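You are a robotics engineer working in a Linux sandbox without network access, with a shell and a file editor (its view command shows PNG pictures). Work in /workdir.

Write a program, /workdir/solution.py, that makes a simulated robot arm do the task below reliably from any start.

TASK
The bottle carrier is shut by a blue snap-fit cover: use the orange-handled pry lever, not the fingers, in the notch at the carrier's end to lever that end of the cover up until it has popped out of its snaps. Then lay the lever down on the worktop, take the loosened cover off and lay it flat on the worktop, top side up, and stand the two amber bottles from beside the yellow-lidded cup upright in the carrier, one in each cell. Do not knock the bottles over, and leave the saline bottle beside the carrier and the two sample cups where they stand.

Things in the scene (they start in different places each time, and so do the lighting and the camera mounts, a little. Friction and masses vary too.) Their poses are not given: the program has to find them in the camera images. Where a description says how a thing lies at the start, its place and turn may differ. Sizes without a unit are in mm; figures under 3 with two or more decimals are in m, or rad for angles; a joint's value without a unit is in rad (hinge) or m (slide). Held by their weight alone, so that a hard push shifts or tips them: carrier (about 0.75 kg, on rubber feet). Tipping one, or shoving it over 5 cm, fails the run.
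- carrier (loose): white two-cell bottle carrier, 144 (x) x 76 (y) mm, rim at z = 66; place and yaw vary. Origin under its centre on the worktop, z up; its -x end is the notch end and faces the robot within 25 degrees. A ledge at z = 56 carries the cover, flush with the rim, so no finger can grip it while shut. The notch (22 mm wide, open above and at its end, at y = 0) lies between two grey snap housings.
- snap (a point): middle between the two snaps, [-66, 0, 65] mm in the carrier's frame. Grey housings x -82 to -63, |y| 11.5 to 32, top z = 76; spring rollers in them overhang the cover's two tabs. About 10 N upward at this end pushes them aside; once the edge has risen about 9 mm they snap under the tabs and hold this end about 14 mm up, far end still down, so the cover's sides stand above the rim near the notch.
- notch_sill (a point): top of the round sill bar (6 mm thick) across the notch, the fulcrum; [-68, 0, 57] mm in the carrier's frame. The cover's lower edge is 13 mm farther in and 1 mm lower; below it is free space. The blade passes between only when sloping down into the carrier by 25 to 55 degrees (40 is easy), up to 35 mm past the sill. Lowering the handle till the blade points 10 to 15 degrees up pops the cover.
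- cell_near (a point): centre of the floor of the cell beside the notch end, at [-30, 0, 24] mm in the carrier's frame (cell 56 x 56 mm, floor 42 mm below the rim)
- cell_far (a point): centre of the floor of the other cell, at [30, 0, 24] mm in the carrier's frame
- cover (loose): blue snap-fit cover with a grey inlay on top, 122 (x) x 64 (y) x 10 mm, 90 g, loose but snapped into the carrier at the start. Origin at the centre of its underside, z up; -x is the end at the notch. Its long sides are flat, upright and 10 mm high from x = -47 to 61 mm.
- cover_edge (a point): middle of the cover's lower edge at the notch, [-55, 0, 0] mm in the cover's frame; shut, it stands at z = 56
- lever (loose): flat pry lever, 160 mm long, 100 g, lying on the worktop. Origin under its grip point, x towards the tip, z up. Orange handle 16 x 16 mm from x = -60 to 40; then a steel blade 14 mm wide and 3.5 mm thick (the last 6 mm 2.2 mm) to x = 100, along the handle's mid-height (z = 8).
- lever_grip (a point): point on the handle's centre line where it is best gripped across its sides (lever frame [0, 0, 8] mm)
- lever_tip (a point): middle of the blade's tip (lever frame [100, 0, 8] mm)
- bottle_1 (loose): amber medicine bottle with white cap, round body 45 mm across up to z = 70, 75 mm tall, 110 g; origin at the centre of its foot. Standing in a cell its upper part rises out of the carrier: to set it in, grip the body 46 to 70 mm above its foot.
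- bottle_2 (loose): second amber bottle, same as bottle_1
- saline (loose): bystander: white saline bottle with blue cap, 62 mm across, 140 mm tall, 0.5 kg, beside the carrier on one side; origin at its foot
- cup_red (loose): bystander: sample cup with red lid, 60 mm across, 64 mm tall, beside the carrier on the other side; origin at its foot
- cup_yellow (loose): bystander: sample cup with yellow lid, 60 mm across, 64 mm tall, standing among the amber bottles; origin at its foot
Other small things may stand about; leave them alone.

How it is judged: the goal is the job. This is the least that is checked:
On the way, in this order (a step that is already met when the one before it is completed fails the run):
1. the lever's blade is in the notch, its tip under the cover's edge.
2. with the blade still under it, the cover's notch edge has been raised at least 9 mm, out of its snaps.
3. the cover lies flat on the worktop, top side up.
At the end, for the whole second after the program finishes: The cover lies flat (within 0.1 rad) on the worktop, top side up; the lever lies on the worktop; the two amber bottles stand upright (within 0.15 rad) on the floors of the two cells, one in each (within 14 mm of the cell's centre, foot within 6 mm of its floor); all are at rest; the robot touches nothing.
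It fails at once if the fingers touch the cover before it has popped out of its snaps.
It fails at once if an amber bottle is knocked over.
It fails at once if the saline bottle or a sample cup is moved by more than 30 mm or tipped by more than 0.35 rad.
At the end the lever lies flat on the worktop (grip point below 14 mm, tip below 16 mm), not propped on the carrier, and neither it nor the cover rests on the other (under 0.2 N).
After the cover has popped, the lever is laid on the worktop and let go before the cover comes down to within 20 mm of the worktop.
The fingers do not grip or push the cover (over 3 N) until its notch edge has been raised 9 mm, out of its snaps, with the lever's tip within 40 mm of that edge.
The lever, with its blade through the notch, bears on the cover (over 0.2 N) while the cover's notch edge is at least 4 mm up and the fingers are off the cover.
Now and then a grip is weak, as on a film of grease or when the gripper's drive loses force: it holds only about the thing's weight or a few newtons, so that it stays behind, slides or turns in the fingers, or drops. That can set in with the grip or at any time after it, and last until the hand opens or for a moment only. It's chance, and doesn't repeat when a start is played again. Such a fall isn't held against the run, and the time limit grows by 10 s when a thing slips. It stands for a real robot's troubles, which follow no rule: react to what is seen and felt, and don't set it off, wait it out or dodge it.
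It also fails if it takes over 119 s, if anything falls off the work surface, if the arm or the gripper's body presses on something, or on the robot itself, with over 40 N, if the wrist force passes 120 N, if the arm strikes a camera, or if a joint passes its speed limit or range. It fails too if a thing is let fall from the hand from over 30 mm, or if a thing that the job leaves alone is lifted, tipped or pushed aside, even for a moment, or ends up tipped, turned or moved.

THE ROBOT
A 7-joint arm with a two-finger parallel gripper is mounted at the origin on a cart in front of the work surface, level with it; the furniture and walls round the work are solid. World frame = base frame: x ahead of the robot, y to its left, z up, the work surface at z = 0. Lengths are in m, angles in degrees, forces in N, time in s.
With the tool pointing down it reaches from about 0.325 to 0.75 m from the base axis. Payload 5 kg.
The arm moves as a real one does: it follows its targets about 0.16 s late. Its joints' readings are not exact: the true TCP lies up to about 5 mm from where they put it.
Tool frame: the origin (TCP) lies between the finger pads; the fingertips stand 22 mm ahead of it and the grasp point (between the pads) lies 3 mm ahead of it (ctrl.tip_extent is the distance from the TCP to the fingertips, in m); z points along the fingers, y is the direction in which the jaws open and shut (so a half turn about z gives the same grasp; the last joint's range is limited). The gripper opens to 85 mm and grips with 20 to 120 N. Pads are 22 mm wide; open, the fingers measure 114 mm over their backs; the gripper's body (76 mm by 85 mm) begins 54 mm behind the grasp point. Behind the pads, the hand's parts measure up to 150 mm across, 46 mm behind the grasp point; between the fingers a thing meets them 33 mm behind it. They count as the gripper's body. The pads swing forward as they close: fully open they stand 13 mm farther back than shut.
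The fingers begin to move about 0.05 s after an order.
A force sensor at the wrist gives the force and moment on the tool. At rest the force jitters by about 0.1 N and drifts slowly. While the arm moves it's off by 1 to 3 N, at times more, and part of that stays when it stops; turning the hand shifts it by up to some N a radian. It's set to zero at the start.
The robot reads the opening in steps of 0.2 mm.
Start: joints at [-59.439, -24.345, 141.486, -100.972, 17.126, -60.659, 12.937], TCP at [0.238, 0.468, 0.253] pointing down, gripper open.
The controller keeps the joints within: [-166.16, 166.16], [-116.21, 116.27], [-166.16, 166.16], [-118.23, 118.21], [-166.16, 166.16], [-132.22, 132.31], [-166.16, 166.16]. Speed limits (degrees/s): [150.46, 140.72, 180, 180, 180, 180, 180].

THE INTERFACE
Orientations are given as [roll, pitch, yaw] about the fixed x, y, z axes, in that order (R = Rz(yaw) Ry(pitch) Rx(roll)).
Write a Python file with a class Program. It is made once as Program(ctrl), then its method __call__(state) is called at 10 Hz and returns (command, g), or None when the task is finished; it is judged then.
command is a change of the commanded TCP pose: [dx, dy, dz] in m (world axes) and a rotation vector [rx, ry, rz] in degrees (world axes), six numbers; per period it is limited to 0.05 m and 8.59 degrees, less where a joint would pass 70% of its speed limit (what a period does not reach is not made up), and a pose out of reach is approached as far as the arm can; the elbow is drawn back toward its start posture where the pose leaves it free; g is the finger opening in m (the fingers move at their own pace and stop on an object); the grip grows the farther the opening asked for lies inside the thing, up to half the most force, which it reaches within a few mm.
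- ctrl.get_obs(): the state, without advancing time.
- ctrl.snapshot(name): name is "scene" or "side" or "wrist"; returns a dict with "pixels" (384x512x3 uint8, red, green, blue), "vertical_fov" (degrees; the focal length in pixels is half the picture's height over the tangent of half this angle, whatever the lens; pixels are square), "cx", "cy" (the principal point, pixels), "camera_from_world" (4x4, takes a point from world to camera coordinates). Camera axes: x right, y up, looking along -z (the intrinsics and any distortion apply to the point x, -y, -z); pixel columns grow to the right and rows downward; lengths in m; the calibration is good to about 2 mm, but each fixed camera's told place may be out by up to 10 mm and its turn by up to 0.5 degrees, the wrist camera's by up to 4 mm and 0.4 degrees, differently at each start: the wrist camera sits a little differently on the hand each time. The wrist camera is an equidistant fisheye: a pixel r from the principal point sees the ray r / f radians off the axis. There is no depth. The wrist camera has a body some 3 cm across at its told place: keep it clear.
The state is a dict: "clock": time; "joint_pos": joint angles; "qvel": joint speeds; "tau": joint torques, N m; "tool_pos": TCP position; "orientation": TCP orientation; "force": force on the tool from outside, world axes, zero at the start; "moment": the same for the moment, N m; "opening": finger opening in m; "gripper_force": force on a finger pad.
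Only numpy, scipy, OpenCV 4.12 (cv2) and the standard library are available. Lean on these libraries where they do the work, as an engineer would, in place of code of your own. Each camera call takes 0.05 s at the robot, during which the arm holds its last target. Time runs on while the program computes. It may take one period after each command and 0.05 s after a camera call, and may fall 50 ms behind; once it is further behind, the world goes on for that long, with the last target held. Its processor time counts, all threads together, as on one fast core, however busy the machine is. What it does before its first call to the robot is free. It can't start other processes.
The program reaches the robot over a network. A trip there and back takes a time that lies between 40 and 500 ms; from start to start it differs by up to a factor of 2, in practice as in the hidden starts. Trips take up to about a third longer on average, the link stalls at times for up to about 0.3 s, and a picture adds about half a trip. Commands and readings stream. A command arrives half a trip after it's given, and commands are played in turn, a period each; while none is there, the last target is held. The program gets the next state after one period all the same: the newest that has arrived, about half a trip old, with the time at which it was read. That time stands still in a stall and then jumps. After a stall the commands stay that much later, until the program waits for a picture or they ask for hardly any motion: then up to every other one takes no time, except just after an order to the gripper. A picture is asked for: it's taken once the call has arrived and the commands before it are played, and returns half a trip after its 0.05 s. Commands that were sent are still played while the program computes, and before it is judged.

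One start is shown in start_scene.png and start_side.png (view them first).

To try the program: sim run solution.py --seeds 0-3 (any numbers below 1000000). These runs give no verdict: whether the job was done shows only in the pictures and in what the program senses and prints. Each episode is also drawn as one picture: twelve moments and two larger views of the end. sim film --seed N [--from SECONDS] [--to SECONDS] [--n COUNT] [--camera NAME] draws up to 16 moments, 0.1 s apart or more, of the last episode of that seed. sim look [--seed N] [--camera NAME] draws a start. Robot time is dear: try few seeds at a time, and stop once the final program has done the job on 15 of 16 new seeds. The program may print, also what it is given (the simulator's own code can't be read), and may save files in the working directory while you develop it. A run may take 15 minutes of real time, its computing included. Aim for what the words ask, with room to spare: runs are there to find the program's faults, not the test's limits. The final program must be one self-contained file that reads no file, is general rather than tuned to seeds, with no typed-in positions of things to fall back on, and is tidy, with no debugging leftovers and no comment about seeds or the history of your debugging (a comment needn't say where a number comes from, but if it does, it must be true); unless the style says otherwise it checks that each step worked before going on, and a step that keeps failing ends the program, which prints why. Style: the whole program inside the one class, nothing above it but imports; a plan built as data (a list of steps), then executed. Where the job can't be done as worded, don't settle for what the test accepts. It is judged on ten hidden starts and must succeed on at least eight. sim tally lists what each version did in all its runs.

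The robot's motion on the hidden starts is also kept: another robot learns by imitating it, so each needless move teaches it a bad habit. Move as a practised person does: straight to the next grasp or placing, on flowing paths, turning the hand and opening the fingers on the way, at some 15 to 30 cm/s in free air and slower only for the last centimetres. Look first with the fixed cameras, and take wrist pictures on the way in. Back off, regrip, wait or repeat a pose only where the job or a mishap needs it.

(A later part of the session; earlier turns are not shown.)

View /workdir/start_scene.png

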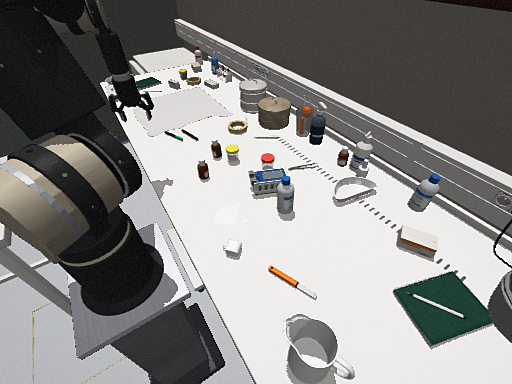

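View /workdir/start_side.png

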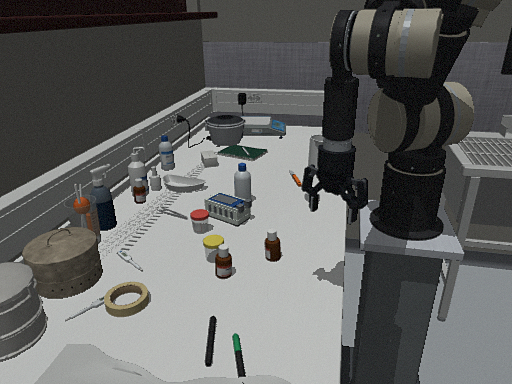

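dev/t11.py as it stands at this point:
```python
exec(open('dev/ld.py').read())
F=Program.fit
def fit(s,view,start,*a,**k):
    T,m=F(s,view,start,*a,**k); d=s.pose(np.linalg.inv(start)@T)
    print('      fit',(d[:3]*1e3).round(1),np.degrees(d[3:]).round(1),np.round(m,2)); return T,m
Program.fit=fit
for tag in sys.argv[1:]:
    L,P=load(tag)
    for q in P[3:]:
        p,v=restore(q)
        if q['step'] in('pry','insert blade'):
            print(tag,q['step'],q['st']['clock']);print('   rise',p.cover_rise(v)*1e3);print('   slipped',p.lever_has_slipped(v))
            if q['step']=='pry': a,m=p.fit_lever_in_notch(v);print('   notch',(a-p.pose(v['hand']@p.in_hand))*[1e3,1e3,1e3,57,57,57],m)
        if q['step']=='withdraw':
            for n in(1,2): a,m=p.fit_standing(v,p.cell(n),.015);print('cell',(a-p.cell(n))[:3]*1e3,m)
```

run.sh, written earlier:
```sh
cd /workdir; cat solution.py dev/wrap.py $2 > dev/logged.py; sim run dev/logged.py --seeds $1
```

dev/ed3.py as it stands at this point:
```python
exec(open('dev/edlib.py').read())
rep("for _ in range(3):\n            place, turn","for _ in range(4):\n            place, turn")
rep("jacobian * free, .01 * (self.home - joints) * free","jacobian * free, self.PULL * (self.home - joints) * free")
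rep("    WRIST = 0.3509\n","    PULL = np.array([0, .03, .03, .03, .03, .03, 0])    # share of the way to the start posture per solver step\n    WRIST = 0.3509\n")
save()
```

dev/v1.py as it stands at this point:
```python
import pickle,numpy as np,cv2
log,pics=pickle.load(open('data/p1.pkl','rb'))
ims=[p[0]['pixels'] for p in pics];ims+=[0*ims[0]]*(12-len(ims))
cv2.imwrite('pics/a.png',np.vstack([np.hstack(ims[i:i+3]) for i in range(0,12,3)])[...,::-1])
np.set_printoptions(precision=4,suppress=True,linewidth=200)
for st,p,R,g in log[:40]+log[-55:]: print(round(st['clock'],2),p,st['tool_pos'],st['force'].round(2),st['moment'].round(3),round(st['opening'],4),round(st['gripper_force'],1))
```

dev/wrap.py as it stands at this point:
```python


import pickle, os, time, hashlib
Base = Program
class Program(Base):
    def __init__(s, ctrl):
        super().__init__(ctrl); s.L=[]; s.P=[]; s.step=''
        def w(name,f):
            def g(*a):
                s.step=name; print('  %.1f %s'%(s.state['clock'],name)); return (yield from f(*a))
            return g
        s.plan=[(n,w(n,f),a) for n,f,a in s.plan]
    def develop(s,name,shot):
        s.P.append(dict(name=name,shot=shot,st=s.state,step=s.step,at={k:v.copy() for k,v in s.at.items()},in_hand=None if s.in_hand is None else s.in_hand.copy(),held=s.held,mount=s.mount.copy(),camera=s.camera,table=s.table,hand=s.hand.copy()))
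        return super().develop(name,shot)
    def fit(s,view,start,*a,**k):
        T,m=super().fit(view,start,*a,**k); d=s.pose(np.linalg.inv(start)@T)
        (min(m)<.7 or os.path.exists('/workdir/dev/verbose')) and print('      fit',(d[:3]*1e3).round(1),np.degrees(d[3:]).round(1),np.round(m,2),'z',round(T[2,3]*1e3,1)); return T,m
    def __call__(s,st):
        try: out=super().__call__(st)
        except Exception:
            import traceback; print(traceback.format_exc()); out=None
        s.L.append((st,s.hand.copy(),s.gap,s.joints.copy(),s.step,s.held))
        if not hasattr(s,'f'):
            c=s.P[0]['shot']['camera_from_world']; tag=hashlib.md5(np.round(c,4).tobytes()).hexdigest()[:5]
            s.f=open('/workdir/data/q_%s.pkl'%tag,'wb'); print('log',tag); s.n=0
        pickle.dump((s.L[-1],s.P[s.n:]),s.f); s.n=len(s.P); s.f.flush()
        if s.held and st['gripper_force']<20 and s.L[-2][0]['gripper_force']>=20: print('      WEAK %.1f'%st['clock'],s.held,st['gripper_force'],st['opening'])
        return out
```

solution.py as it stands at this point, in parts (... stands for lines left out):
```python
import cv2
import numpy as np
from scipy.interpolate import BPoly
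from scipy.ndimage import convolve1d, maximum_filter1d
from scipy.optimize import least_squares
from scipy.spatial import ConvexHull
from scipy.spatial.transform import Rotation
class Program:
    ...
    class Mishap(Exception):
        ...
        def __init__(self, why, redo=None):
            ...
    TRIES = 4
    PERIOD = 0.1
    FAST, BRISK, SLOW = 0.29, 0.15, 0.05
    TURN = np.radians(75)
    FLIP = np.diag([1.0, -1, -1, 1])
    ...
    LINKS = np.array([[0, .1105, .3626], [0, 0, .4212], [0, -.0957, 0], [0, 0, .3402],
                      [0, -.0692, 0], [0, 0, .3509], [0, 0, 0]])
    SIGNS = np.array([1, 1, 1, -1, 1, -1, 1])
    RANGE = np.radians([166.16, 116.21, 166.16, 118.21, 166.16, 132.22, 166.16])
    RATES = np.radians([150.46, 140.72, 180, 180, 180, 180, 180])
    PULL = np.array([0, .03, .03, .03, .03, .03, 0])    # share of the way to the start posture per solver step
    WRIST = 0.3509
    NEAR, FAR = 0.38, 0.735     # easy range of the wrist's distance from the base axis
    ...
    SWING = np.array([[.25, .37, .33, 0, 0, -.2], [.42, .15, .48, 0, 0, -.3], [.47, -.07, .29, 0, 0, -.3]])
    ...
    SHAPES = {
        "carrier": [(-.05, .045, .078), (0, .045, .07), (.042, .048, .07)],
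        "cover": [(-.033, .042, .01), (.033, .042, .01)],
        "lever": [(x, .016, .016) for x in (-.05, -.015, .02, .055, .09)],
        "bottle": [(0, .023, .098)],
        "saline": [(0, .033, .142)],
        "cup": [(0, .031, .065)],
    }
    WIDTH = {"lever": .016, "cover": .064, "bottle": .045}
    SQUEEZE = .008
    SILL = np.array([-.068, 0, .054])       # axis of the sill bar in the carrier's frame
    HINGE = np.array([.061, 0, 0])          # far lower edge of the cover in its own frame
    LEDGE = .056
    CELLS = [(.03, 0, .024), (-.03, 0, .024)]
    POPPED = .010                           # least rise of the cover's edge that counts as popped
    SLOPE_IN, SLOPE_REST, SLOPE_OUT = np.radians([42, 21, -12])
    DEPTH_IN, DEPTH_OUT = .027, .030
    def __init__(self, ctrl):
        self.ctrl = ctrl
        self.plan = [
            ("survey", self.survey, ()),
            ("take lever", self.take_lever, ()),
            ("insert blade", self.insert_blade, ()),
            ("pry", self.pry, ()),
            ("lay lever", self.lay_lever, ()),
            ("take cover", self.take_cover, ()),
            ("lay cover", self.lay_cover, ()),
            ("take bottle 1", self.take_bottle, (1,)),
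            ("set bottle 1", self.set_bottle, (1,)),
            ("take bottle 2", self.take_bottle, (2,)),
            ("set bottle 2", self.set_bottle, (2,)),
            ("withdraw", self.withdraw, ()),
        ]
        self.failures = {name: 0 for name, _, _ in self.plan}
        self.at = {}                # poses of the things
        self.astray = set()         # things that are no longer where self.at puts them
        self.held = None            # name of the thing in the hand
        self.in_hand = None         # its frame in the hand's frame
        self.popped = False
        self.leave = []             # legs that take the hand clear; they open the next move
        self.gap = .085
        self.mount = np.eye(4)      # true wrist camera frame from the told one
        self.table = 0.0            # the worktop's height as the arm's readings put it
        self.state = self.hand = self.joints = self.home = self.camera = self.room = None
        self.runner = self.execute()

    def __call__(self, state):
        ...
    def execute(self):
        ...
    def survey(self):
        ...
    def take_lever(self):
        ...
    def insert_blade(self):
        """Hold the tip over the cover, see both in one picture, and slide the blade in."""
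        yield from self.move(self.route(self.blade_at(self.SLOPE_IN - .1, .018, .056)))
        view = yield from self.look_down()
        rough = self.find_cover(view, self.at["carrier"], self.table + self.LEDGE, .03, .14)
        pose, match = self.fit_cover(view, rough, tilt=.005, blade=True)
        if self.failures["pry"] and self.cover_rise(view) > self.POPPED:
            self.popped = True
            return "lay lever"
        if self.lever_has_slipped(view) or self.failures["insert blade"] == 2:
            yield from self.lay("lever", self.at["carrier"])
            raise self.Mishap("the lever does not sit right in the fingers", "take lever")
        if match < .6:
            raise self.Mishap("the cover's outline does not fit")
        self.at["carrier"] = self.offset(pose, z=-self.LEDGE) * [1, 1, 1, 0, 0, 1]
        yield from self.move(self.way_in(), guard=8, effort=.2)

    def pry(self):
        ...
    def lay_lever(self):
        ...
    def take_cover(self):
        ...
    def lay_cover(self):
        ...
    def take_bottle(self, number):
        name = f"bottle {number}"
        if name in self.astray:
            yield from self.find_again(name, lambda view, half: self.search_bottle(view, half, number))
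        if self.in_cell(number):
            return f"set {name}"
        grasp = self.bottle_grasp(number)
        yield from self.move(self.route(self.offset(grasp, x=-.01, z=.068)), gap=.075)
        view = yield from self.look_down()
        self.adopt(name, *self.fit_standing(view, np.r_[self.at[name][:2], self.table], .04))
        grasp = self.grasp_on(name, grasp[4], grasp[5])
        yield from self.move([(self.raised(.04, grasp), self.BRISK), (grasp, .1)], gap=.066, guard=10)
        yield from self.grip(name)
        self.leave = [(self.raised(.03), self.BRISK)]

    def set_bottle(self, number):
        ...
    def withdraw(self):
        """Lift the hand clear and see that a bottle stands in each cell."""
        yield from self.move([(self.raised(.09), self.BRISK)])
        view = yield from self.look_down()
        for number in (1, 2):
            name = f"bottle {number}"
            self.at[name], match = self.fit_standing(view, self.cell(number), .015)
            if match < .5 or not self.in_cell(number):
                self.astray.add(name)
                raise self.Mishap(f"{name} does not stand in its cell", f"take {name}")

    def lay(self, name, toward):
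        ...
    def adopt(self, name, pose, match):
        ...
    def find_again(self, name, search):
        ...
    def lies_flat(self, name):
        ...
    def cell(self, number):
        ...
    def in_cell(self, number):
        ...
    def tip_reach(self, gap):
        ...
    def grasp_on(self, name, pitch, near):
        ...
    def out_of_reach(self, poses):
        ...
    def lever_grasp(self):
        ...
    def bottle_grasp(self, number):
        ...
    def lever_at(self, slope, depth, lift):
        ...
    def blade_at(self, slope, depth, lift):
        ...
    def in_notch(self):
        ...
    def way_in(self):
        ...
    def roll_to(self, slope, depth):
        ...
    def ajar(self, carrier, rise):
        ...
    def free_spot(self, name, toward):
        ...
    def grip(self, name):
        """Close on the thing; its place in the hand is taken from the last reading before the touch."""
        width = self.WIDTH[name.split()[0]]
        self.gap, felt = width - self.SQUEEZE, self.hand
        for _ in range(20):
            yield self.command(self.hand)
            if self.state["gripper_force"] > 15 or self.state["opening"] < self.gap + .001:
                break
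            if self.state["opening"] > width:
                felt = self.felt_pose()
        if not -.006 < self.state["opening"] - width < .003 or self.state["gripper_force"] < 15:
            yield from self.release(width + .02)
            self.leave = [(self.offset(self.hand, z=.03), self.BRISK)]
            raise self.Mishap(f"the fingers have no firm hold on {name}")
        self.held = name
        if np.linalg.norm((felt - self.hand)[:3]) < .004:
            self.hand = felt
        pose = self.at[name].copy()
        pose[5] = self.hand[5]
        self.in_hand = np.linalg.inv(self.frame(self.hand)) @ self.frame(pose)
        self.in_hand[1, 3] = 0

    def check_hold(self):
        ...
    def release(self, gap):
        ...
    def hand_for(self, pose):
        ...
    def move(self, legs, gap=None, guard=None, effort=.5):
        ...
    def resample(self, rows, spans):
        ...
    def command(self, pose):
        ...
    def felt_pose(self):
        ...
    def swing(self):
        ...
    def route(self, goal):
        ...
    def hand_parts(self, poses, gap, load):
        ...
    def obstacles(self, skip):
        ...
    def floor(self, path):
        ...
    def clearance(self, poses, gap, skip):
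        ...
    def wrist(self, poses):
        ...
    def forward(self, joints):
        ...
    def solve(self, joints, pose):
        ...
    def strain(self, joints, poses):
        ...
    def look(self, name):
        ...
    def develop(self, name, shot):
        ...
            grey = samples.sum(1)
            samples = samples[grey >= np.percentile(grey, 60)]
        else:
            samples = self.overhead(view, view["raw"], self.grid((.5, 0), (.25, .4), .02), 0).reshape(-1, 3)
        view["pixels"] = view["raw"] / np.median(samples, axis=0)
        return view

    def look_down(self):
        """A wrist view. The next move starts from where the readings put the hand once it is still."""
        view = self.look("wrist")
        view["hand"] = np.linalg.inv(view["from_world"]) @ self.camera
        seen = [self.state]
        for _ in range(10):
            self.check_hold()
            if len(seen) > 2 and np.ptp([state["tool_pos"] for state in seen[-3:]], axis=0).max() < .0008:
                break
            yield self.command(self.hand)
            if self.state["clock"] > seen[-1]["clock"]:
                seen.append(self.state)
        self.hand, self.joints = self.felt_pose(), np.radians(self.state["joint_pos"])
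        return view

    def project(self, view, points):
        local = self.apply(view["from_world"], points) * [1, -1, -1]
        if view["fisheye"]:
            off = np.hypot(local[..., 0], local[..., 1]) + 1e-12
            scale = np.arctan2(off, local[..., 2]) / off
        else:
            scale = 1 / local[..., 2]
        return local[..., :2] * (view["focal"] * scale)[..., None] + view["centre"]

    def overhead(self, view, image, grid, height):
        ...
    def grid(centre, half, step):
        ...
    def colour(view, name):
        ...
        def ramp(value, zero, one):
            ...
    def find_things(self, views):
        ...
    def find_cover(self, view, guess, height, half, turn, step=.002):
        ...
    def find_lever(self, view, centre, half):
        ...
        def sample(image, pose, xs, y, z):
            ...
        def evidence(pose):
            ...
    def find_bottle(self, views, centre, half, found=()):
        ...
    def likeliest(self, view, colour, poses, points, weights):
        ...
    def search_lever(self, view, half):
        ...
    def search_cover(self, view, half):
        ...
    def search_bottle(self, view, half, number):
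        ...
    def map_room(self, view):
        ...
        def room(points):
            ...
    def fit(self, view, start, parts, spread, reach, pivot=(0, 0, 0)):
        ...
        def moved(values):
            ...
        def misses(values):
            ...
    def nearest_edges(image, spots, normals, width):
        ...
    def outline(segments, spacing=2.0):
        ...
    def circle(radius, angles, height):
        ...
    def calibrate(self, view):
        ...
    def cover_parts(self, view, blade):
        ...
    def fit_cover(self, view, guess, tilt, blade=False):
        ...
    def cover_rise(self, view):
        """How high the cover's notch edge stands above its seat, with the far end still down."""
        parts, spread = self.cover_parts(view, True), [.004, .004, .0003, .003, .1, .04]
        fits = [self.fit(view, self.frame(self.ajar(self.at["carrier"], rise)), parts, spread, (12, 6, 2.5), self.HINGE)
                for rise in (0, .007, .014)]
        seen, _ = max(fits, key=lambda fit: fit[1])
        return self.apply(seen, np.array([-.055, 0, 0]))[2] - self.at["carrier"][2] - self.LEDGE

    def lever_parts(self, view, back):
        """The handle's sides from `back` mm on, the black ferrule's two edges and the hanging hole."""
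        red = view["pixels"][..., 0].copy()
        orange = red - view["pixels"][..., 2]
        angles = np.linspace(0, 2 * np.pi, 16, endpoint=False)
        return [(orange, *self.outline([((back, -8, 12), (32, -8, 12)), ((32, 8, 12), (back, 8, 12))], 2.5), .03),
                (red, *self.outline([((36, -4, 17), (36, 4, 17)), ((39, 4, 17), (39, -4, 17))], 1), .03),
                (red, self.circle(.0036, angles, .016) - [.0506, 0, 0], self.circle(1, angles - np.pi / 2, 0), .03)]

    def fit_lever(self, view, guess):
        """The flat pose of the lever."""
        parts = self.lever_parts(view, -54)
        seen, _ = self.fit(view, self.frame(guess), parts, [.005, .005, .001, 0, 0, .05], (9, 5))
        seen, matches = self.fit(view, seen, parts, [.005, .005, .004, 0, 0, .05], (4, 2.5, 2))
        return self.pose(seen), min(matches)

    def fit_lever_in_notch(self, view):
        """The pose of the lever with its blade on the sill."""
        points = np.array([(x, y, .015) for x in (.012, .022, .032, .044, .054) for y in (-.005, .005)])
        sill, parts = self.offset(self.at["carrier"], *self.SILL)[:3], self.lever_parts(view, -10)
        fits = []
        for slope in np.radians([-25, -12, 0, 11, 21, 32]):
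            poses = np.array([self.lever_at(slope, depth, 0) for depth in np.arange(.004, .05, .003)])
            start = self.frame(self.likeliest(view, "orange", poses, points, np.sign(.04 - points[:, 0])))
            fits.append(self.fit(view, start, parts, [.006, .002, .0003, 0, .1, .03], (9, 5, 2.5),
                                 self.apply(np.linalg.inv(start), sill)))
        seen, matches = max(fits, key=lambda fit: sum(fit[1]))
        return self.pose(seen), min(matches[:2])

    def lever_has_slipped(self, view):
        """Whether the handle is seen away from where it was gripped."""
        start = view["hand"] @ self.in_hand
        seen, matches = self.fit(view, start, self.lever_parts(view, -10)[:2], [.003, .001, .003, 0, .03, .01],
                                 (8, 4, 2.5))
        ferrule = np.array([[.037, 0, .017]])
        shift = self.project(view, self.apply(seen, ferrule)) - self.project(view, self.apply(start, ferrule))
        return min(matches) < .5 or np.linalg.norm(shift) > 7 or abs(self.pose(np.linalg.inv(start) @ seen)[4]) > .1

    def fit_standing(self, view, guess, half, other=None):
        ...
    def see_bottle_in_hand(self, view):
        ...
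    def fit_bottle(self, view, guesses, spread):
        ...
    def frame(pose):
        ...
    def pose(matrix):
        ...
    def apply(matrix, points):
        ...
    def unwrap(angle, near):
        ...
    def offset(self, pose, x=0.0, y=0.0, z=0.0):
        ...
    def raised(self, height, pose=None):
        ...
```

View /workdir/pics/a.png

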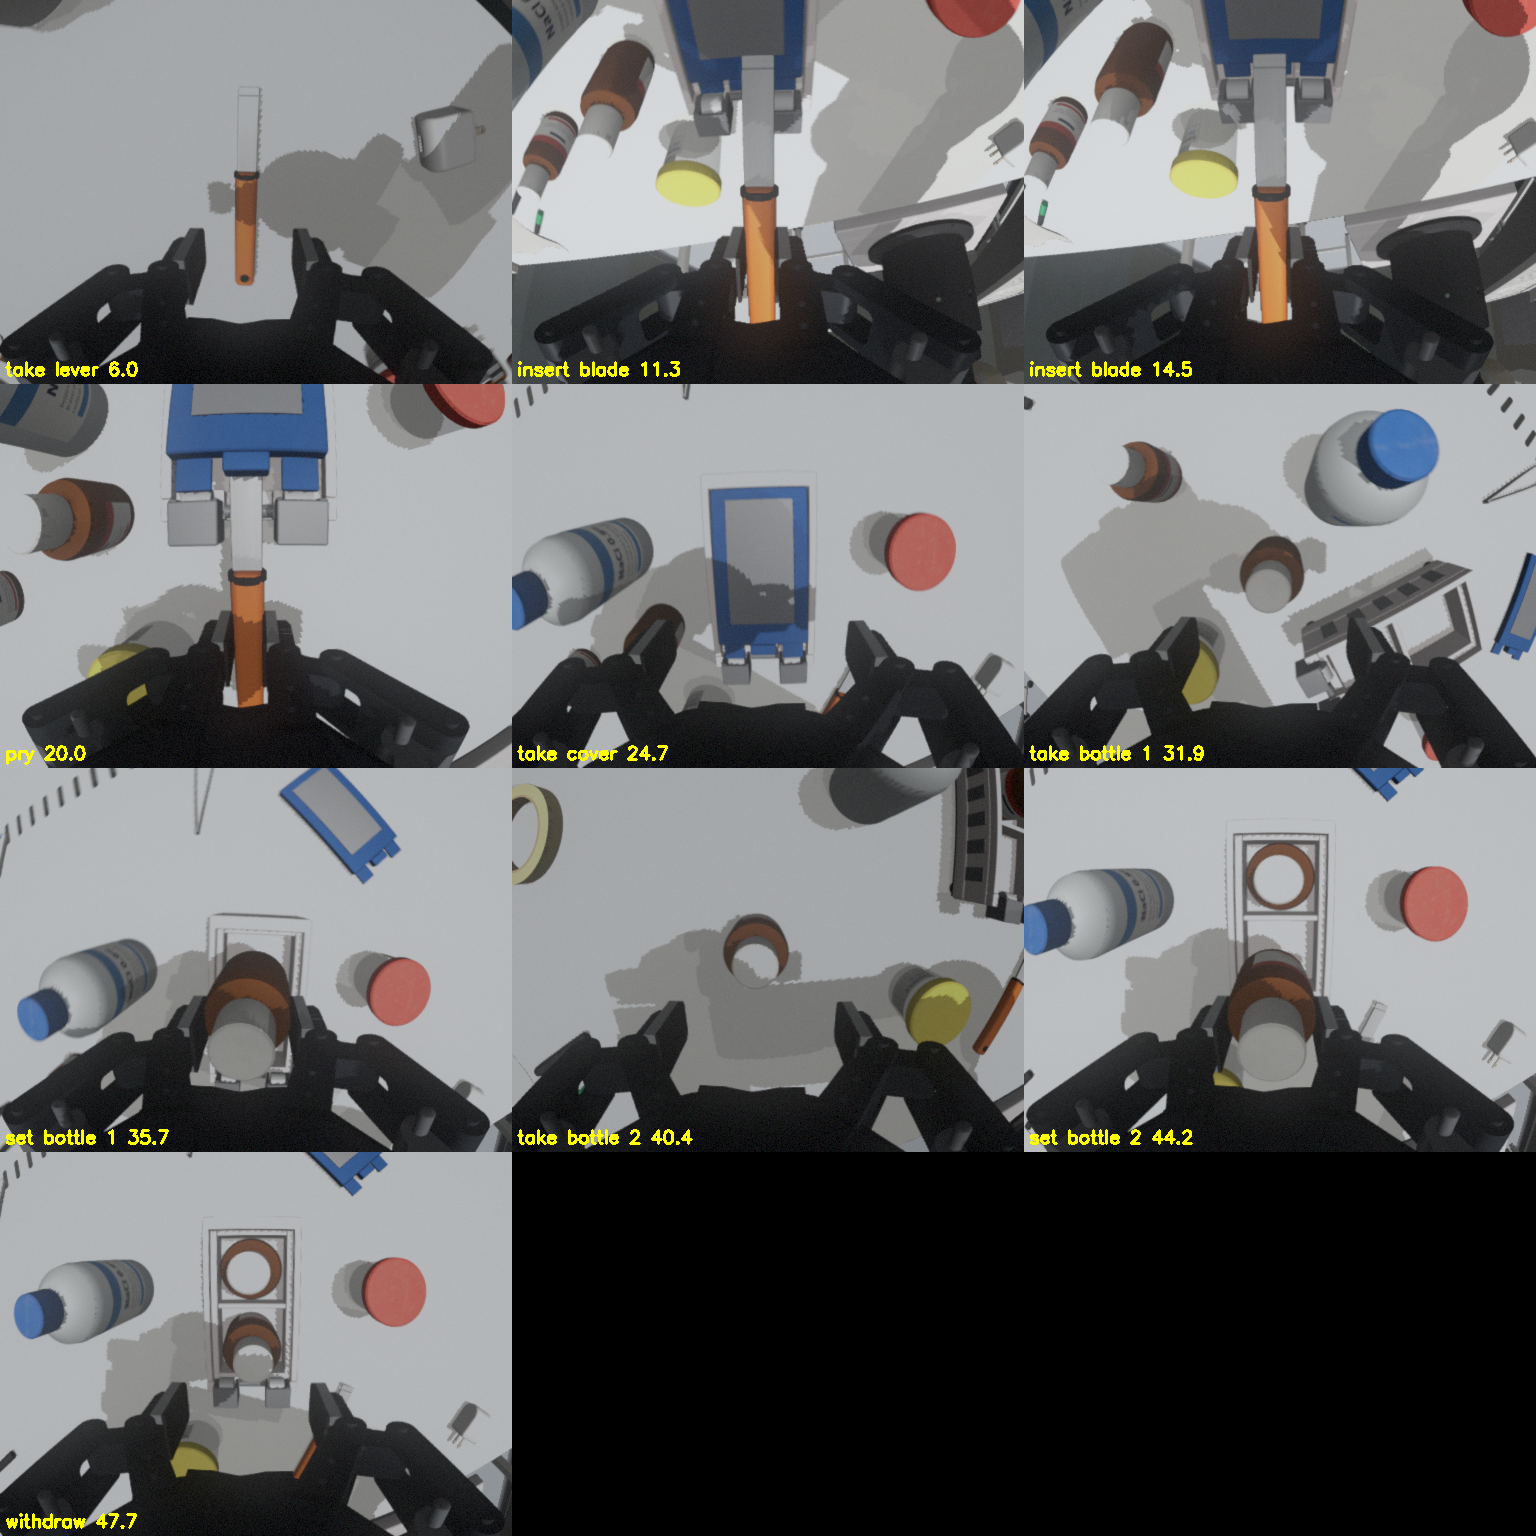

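```bash
cd /workdir && cat > dev/t15.py <<'EOF'
exec(open('dev/ld.py').read())
for tag in '1f0e5 c59d6 1e1b9 7d207 9aaf5 ff26f cae9f def77 81c52 d1327 f7e23'.split():
    L,P=load(tag)
    q=[q for q in P if q['step']=='insert blade'][0];t=q['st']['clock'];p,v=restore(q)
    i0=[i for i,l in enumerate(L) if l[0]['clock']>=t][0];car=[x for x in P if x['step']=='pry'][0]['at']['carrier']
    R=p.frame([0,0,0,0,np.radians(42),car[5]])[:3,:3]
    S=[l for l in L[i0:i0+45]];C=np.array([l[1][:3] for l in S])@R;M=np.array([l[0]['tool_pos'] for l in S])@R;F=np.array([l[0]['force'] for l in S])@R
    k=[i for i,l in enumerate(S) if np.abs(l[1]-q['hand']).max()>1e-9][0]
    rest=(S[k][0]['tool_pos']-q['hand'][:3])@R*1e3
    e=[i for i,l in enumerate(S) if l[4]!='insert blade' or i==len(S)-1][0];c=C[:e][C[:e,0].argmax() if tag=='81c52' else -1]
    sel=[i for i in range(k+8,e) if M[i,0]>c[0]-.03 and abs(M[i,2]-c[2])<.005]
    print(tag,'rest',rest[1:],'moving y',((M[sel,1]-c[1])*1e3)[::2].round(1),'z',((M[sel,2]-c[2])*1e3)[::2].round(1),'F',np.abs(F[sel]-F[k]).max(0).round())
EOF
python3 dev/t15.py
```

```text
1f0e5 rest [25.73 -4.43] moving y [-1.7 -1.9] z [ 0.9 -4.2] F [2. 1. 5.]
c59d6 rest [1.4  1.89] moving y [0.9 2.1 2.5 2.5] z [2.4 0.  0.1 0.5] F [1. 2. 1.]
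1e1b9 rest [-0.57  0.07] moving y [-0.7 -0.2 -0.3  0.2] z [ 3.2  0.  -0.3  0.1] F [1. 1. 1.]
7d207 rest [-1.43  0.99] moving y [0.4 1.6 2.2 1.9] z [ 1.6 -1.1 -1.4 -1.2] F [2. 1. 4.]
9aaf5 rest [ 0.62 -0.73] moving y [-0.7 -0.4 -0.2 -0.3] z [4.3 0.1 0.3 0.4] F [1. 1. 4.]
ff26f rest [-0.21 -0.09] moving y [0.1 0.4 0.1 0.4] z [ 2.9 -0.1 -0.1 -0.2] F [1. 1. 0.]
cae9f rest [-1.37  1.12] moving y [0.6 1.5 1.9 1.8] z [ 0.5 -1.3 -1.4 -1.4] F [1. 1. 1.]
def77 rest [-0.93  1.41] moving y [0.2 0.9 1.2 1.4] z [ 2.1 -1.5 -2.1 -1.6] F [1. 1. 4.]
81c52 rest [-1.54  1.69] moving y [ 1.4  0.6  1.6  2.1  2.3 -1. ] z [ 2.6 -1.7 -3.5 -4.1 -4.2  3. ] F [7. 2. 9.]
d1327 rest [ 0.09 -0.42] moving y [-1.1 -0.3  0.7] z [ 3.   0.1 -0.4] F [1. 0. 4.]
f7e23 rest [-0.59  0.35] moving y [0.3 0.7 0.7 1.1] z [ 3.5 -0.2 -0.9 -0.6] F [2. 1. 3.]
```

```bash
cd /workdir && cat > dev/ed10.py <<'EOF'
exec(open('dev/edlib.py').read())
between("    def look_down(self):","    def project(",'''    def look_down(self):
        """A wrist view. If the arm has fallen short of its target, go on from where it really is."""
        view = self.look("wrist")
        view["hand"] = np.linalg.inv(view["from_world"]) @ self.camera
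        for _ in range(8):
            self.check_hold()
            speed = np.abs(self.forward(self.joints)[2] @ np.radians(self.state["qvel"]))
            allowed = np.repeat([.004 + .25 * speed[:3].max(), .015 + .25 * speed[3:].max()], 3)
            if np.all(np.abs(self.felt_pose() - self.hand) < allowed):
                break
            yield self.command(self.hand)
        else:
            self.hand = self.felt_pose()
        self.joints = np.radians(self.state["joint_pos"])
        return view

''')
rep('''        if np.linalg.norm((felt - self.hand)[:3]) < .004:
            self.hand = felt
        pose = self.at[name].copy()
        pose[5] = self.hand[5]
        self.in_hand = np.linalg.inv(self.frame(self.hand))''','''        pose = self.at[name].copy()
        pose[5] = felt[5]
        self.in_hand = np.linalg.inv(self.frame(felt))''')
rep("self.way_in(), guard=8","self.way_in(), guard=12")
rep('''        self.leave = [(self.raised(.03), self.BRISK)]

    def set_bottle''','''        self.leave = [(self.raised(.015), .1), (self.raised(.065), .2)]

    def set_bottle''')
rep('''if self.lever_has_slipped(view) or self.failures["insert blade"] == 2:''','''if self.lever_has_slipped(view) or self.state["gripper_force"] < 15 or self.failures["insert blade"] == 2:''')
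save()
EOF
python3 dev/ed10.py; cat > dev/t16.py <<'EOF'
exec(open('dev/ld.py').read())
ims=[]
for tag in 'da940 c59d6 1e1b9 7d207 9aaf5 ff26f cae9f def77 81c52 d1327 f7e23'.split():
    L,P=load(tag)
    for stp in 'insert blade','pry':
        q=[q for q in P if q['step']==stp][0];p,v=restore(q);start=v['hand']@p.in_hand;parts=p.lever_parts(v,-10)[:2]
        seen,m=p.fit(v,start,parts,[.003,.001,.003,0,.03,.01],(8,4,2.5));f=np.array([[.037,0,.017]])
        print(tag,stp,np.round(m,2),p.project(v,p.apply(seen,f))-p.project(v,p.apply(start,f)),p.pose(np.linalg.inv(start)@seen)*1e3)
        if stp=='pry':
            u=p.project(v,p.apply(start,f))[0].astype(int);im=(255*np.clip(cv2.resize(v['raw'][u[1]-25:u[1]+55,u[0]-30:u[0]+30],None,fx=5,fy=5,interpolation=cv2.INTER_CUBIC)/255,0,1)**.6).astype('u1')
            for T,c in((start,(255,0,255)),(seen,(0,255,0))):
                for a in p.project(v,p.apply(T,np.vstack([x[1] for x in parts]))): cv2.circle(im,tuple(((a-u+[30,25]+.5)*5).astype(int).tolist()),1,c,-1)
            ims.append(im)
cv2.imwrite('pics/a.png',np.vstack([np.hstack(ims[1:6]),np.hstack(ims[6:11])])[...,::-1])
EOF
python3 dev/t16.py
```

View /workdir/pics/a.png

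```text
da940 insert blade [1.   0.85] [[-0.28 -5.65]] [  1.03   0.35  -6.29  -0.   -14.1   -0.53]
da940 pry [1.  0.8] [[-0.44 -5.31]] [  1.08   0.37  -5.91   0.   -17.13   0.36]
c59d6 insert blade [1. 1.] [[-0.4  -0.66]] [-1.49  0.22 -6.55  0.   -5.42  2.03]
c59d6 pry [1.   0.95] [[-0.43 -0.59]] [ -1.26   0.15  -6.17  -0.   -10.79   3.98]
1e1b9 insert blade [1.   0.85] [[-0.01 -1.42]] [ -0.73   0.19  -4.61  -0.   -14.61  -3.13]
1e1b9 pry [1.   0.75] [[-0.11 -0.71]] [ -0.79   0.17  -4.43  -0.   -21.19  -1.61]
7d207 insert blade [1. 1.] [[-0.17 -1.54]] [ -1.41   0.16  -7.56   0.   -10.26   1.44]
7d207 pry [1. 1.] [[-0.29 -1.04]] [ -1.55   0.18  -7.5   -0.   -13.54   2.25]
9aaf5 insert blade [1. 1.] [[-0.19 -1.61]] [-1.29  0.14 -6.5  -0.   -9.16  0.38]
9aaf5 pry [1.  0.9] [[-0.42 -0.79]] [-2.07  0.14 -7.46  0.   -8.94  3.8 ]
ff26f insert blade [1.  0.6] [[-0.19 -0.65]] [-1.74  0.21 -4.58 -0.   -7.64 -0.66]
ff26f pry [1.  0.6] [[-0.09 -0.48]] [ -1.67   0.2   -4.71  -0.   -13.61  -1.81]
cae9f insert blade [1.  0.6] [[0.16 0.73]] [ -2.57   0.    -5.63   0.   -12.04  -1.47]
cae9f pry [1.   0.65] [[-0.05  1.69]] [ -2.49   0.05  -4.97   0.   -19.72  -0.26]
def77 insert blade [1.  0.7] [[-0.11 -0.37]] [ -1.61   0.08  -6.24   0.   -23.6    1.  ]
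def77 pry [1.   0.65] [[-0.3   0.47]] [ -1.79   0.1   -5.87   0.   -26.51   2.69]
81c52 insert blade [1.  0.7] [[-0.03 -2.34]] [ -2.75   0.58  -9.83   0.   -13.57  -3.72]
81c52 pry [1.   0.55] [[-0.1  -1.83]] [ -2.44   0.54  -9.26  -0.   -22.99  -2.94]
d1327 insert blade [1. 1.] [[ 0.02 -1.75]] [  0.4    0.19  -7.76  -0.   -52.15  -1.71]
d1327 pry [1. 1.] [[-0.02 -1.11]] [ -0.95   0.26  -9.31   0.   -27.17  -1.51]
f7e23 insert blade [1. 1.] [[ 0.02 -0.22]] [ -1.46   0.24  -5.62   0.   -12.52  -3.36]
f7e23 pry [1.   0.85] [[-0.07  0.62]] [ -2.09   0.25  -6.18  -0.   -11.92  -1.99]
```

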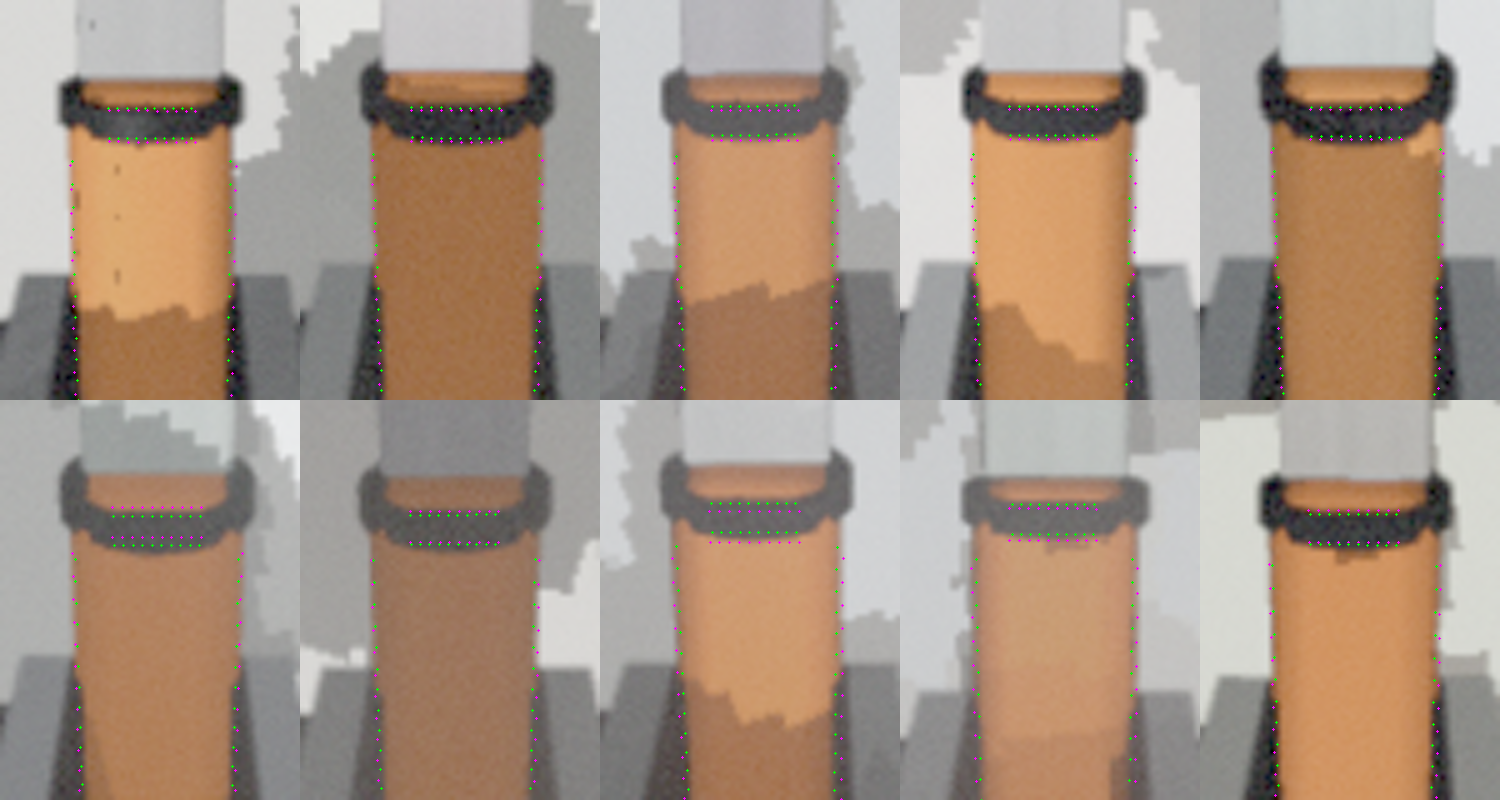

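```bash
cd /workdir && cat > dev/ed11.py <<'EOF'
exec(open('dev/edlib.py').read())
between("    def lever_parts(","                (red, self.circle(.0036",'''    def lever_parts(self, view):
        """The handle's sides (the pads hide a sliver), the black ferrule's edges and the hanging hole."""
        red = view["pixels"][..., 0].copy()
        runs = [(-10, 20, 7.5), (23, 32, 8)] if self.held else [(-54, 32, 8)]
        sides = [((a, -y, 12), (b, -y, 12)) for a, b, y in runs] + [((b, y, 12), (a, y, 12)) for a, b, y in runs]
        angles = np.linspace(0, 2 * np.pi, 16, endpoint=False)
        return [(red - view["pixels"][..., 2], *self.outline(sides, 2.5), .03),
                (red, *self.outline([((35.4, -3, 17), (35.4, 3, 17)), ((39, 3, 17), (39, -3, 17))], 1), .03),
''')
rep("self.lever_parts(view, -54)","self.lever_parts(view)")
rep("self.lever_parts(view, -10)","self.lever_parts(view)")
rep("min(matches) < .5 or np.linalg.norm(shift) > 7 or abs(self.pose(np.linalg.inv(start) @ seen)[4]) > .1","min(matches) < .4 or np.linalg.norm(shift) > 7 or abs(self.pose(np.linalg.inv(start) @ seen)[4]) > .12")
rep("if match < .5 or not self.in_cell","if match < .45 or not self.in_cell")
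save()
EOF
python3 dev/ed11.py; sed -i 's/lever_parts(v,-10)/lever_parts(v)/' dev/t16.py; python3 dev/t16.py; python3 dev/t11.py 7d207 9aaf5 81c52 d1327 | grep notch
cat > dev/inj.py <<'EOF'

Logged = Program
class Program(Logged):
    # (step, delay, duration or None = until the hand opens, gap)
    def __call__(s,st):
        out=super().__call__(st)
        if not hasattr(s,'todo'): s.todo=list(FAULTS); s.cur=None; s.n0=0; s.last=None
        s.n0=s.n0+1 if s.step==s.last else 0; s.last=s.step
        if s.todo and s.cur is None and s.step==s.todo[0][0] and s.n0>=s.todo[0][1]*10 and s.held:
            s.cur=s.todo.pop(0); s.left=(s.cur[2] or 99)*10; s.g0=s.gap; print('    INJECT %.1f'%st['clock'],s.cur)
        if s.cur and out is not None:
            s.left-=1
            if s.left<0 or s.gap!=s.g0: s.cur=None
            else: out=(out[0],s.cur[3])
        return out
EOF
sed -i 's/(min(m)<.7 or os/(os/' dev/wrap.py
(cat dev/inj.py; echo "FAULTS=[('insert blade',.5,.4,.024),('pry',.2,None,.0156),('lay cover',.3,.4,.072),('set bottle 1',3.3,.4,.053)]") > dev/i1.py; bash dev/run.sh 13 dev/i1.py
```

```text
da940 insert blade [0.97 1.  ] [[-0.33 -6.1 ]] [ 2.28  0.16 -0.98 -0.   10.79  0.23]
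da940 pry [0.97 1.  ] [[-0.48 -5.77]] [ 2.19  0.18 -0.87  0.    9.64  1.49]
c59d6 insert blade [1. 1.] [[-0.32 -1.09]] [-0.42  0.11 -0.96  0.   23.72  1.94]
c59d6 pry [1. 1.] [[-0.46 -1.05]] [-0.06  0.04 -0.57 -0.   14.46  5.09]
1e1b9 insert blade [1. 1.] [[-0.01 -1.87]] [ 0.59  0.1   0.23 -0.   12.67 -2.58]
1e1b9 pry [1. 1.] [[-0.1  -1.15]] [ 0.48  0.08  0.4   0.    7.3  -1.05]
7d207 insert blade [1. 1.] [[-0.15 -1.97]] [-0.13  0.04 -1.99  0.   15.8   1.8 ]
7d207 pry [1. 1.] [[-0.27 -1.53]] [-0.21  0.08 -1.8  -0.   12.81  2.21]
9aaf5 insert blade [1. 1.] [[-0.2  -2.03]] [ 0.03  0.06 -1.27 -0.   16.92  1.31]
9aaf5 pry [0.97 1.  ] [[-0.39 -1.23]] [-0.61  0.06 -1.92  0.   17.25  3.98]
ff26f insert blade [0.97 1.  ] [[-0.24 -0.99]] [-0.41  0.11  0.43 -0.   31.73  0.33]
ff26f pry [1. 1.] [[-0.11 -0.84]] [-0.29  0.11  0.12 -0.   21.41 -1.28]
cae9f insert blade [0.95 1.  ] [[0.15 0.38]] [-0.94 -0.01 -0.46  0.   15.97 -1.53]
cae9f pry [0.95 1.  ] [[-0.04  1.35]] [-0.77  0.03  0.18  0.    5.32 -0.26]
def77 insert blade [1. 1.] [[-0.14 -0.82]] [-0.35  0.02 -1.31  0.    6.69  1.5 ]
def77 pry [0.97 1.  ] [[-0.27  0.06]] [-0.41  0.02 -0.54  0.    4.81  2.87]
81c52 insert blade [1. 1.] [[-0.06 -2.73]] [-1.12  0.36 -4.45 -0.   14.94 -3.08]
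81c52 pry [0.97 1.  ] [[-0.14 -2.2 ]] [-0.95  0.36 -4.15  0.    5.72 -2.79]
d1327 insert blade [0.97 1.  ] [[ 0.06 -2.31]] [ 0.75  0.08 -2.23  0.   -6.8  -1.8 ]
d1327 pry [1. 1.] [[-0.04 -1.55]] [-0.22  0.13 -3.35  0.    6.65 -0.66]
f7e23 insert blade [0.97 1.  ] [[-0.02 -0.72]] [-0.31  0.12 -0.64  0.   14.62 -2.29]
f7e23 pry [0.97 0.94] [[-0.1   0.21]] [-0.89  0.11 -0.76  0.   17.9  -0.63]
   notch [ 0.79 -0.15  0.04  0.12 -0.16 -0.18] 1.0
   notch [ 1.96 -0.75 -4.87 -0.22 -4.2   0.46] 0.9473684210526315
   notch [ 0.82 -0.   -3.58 -0.06 -0.97 -0.17] 1.0
   notch [ 3.08 -0.17 -5.48  0.05 -5.39 -0.25] 0.9736842105263158
seed 13: ran (16.76 s, 0.15 s of it while the program computed)
  peaks (forces smoothed over 0.04 s; joint_speed as a share of its limit): {'wrist_N': 29.17, 'joint_speed': 0.49}
  printed:
      0.0 survey
      0.8 take lever
    log cae9f
      6.6 insert blade
        INJECT 7.1 ('insert blade', 0.5, 0.4, 0.024)
          WEAK 7.5 lever 0.0 0.020169
    8.0 s, insert blade: lever has slipped out of the fingers
      8.0 take lever
    12.4 s, take lever: lever is not to be found in a pose that can be gripped
      12.4 take lever
    13.4 s, take lever: lever is not to be found in a pose that can be gripped
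      13.4 take lever
    14.4 s, take lever: lever is not to be found in a pose that can be gripped
      14.4 take lever
    15.4 s, take lever: lever is not to be found in a pose that can be gripped
    Giving up: 'take lever' failed 4 times.
seed 13 drawn, picture: /workdir/pics/film_29_13.png
1 run
```

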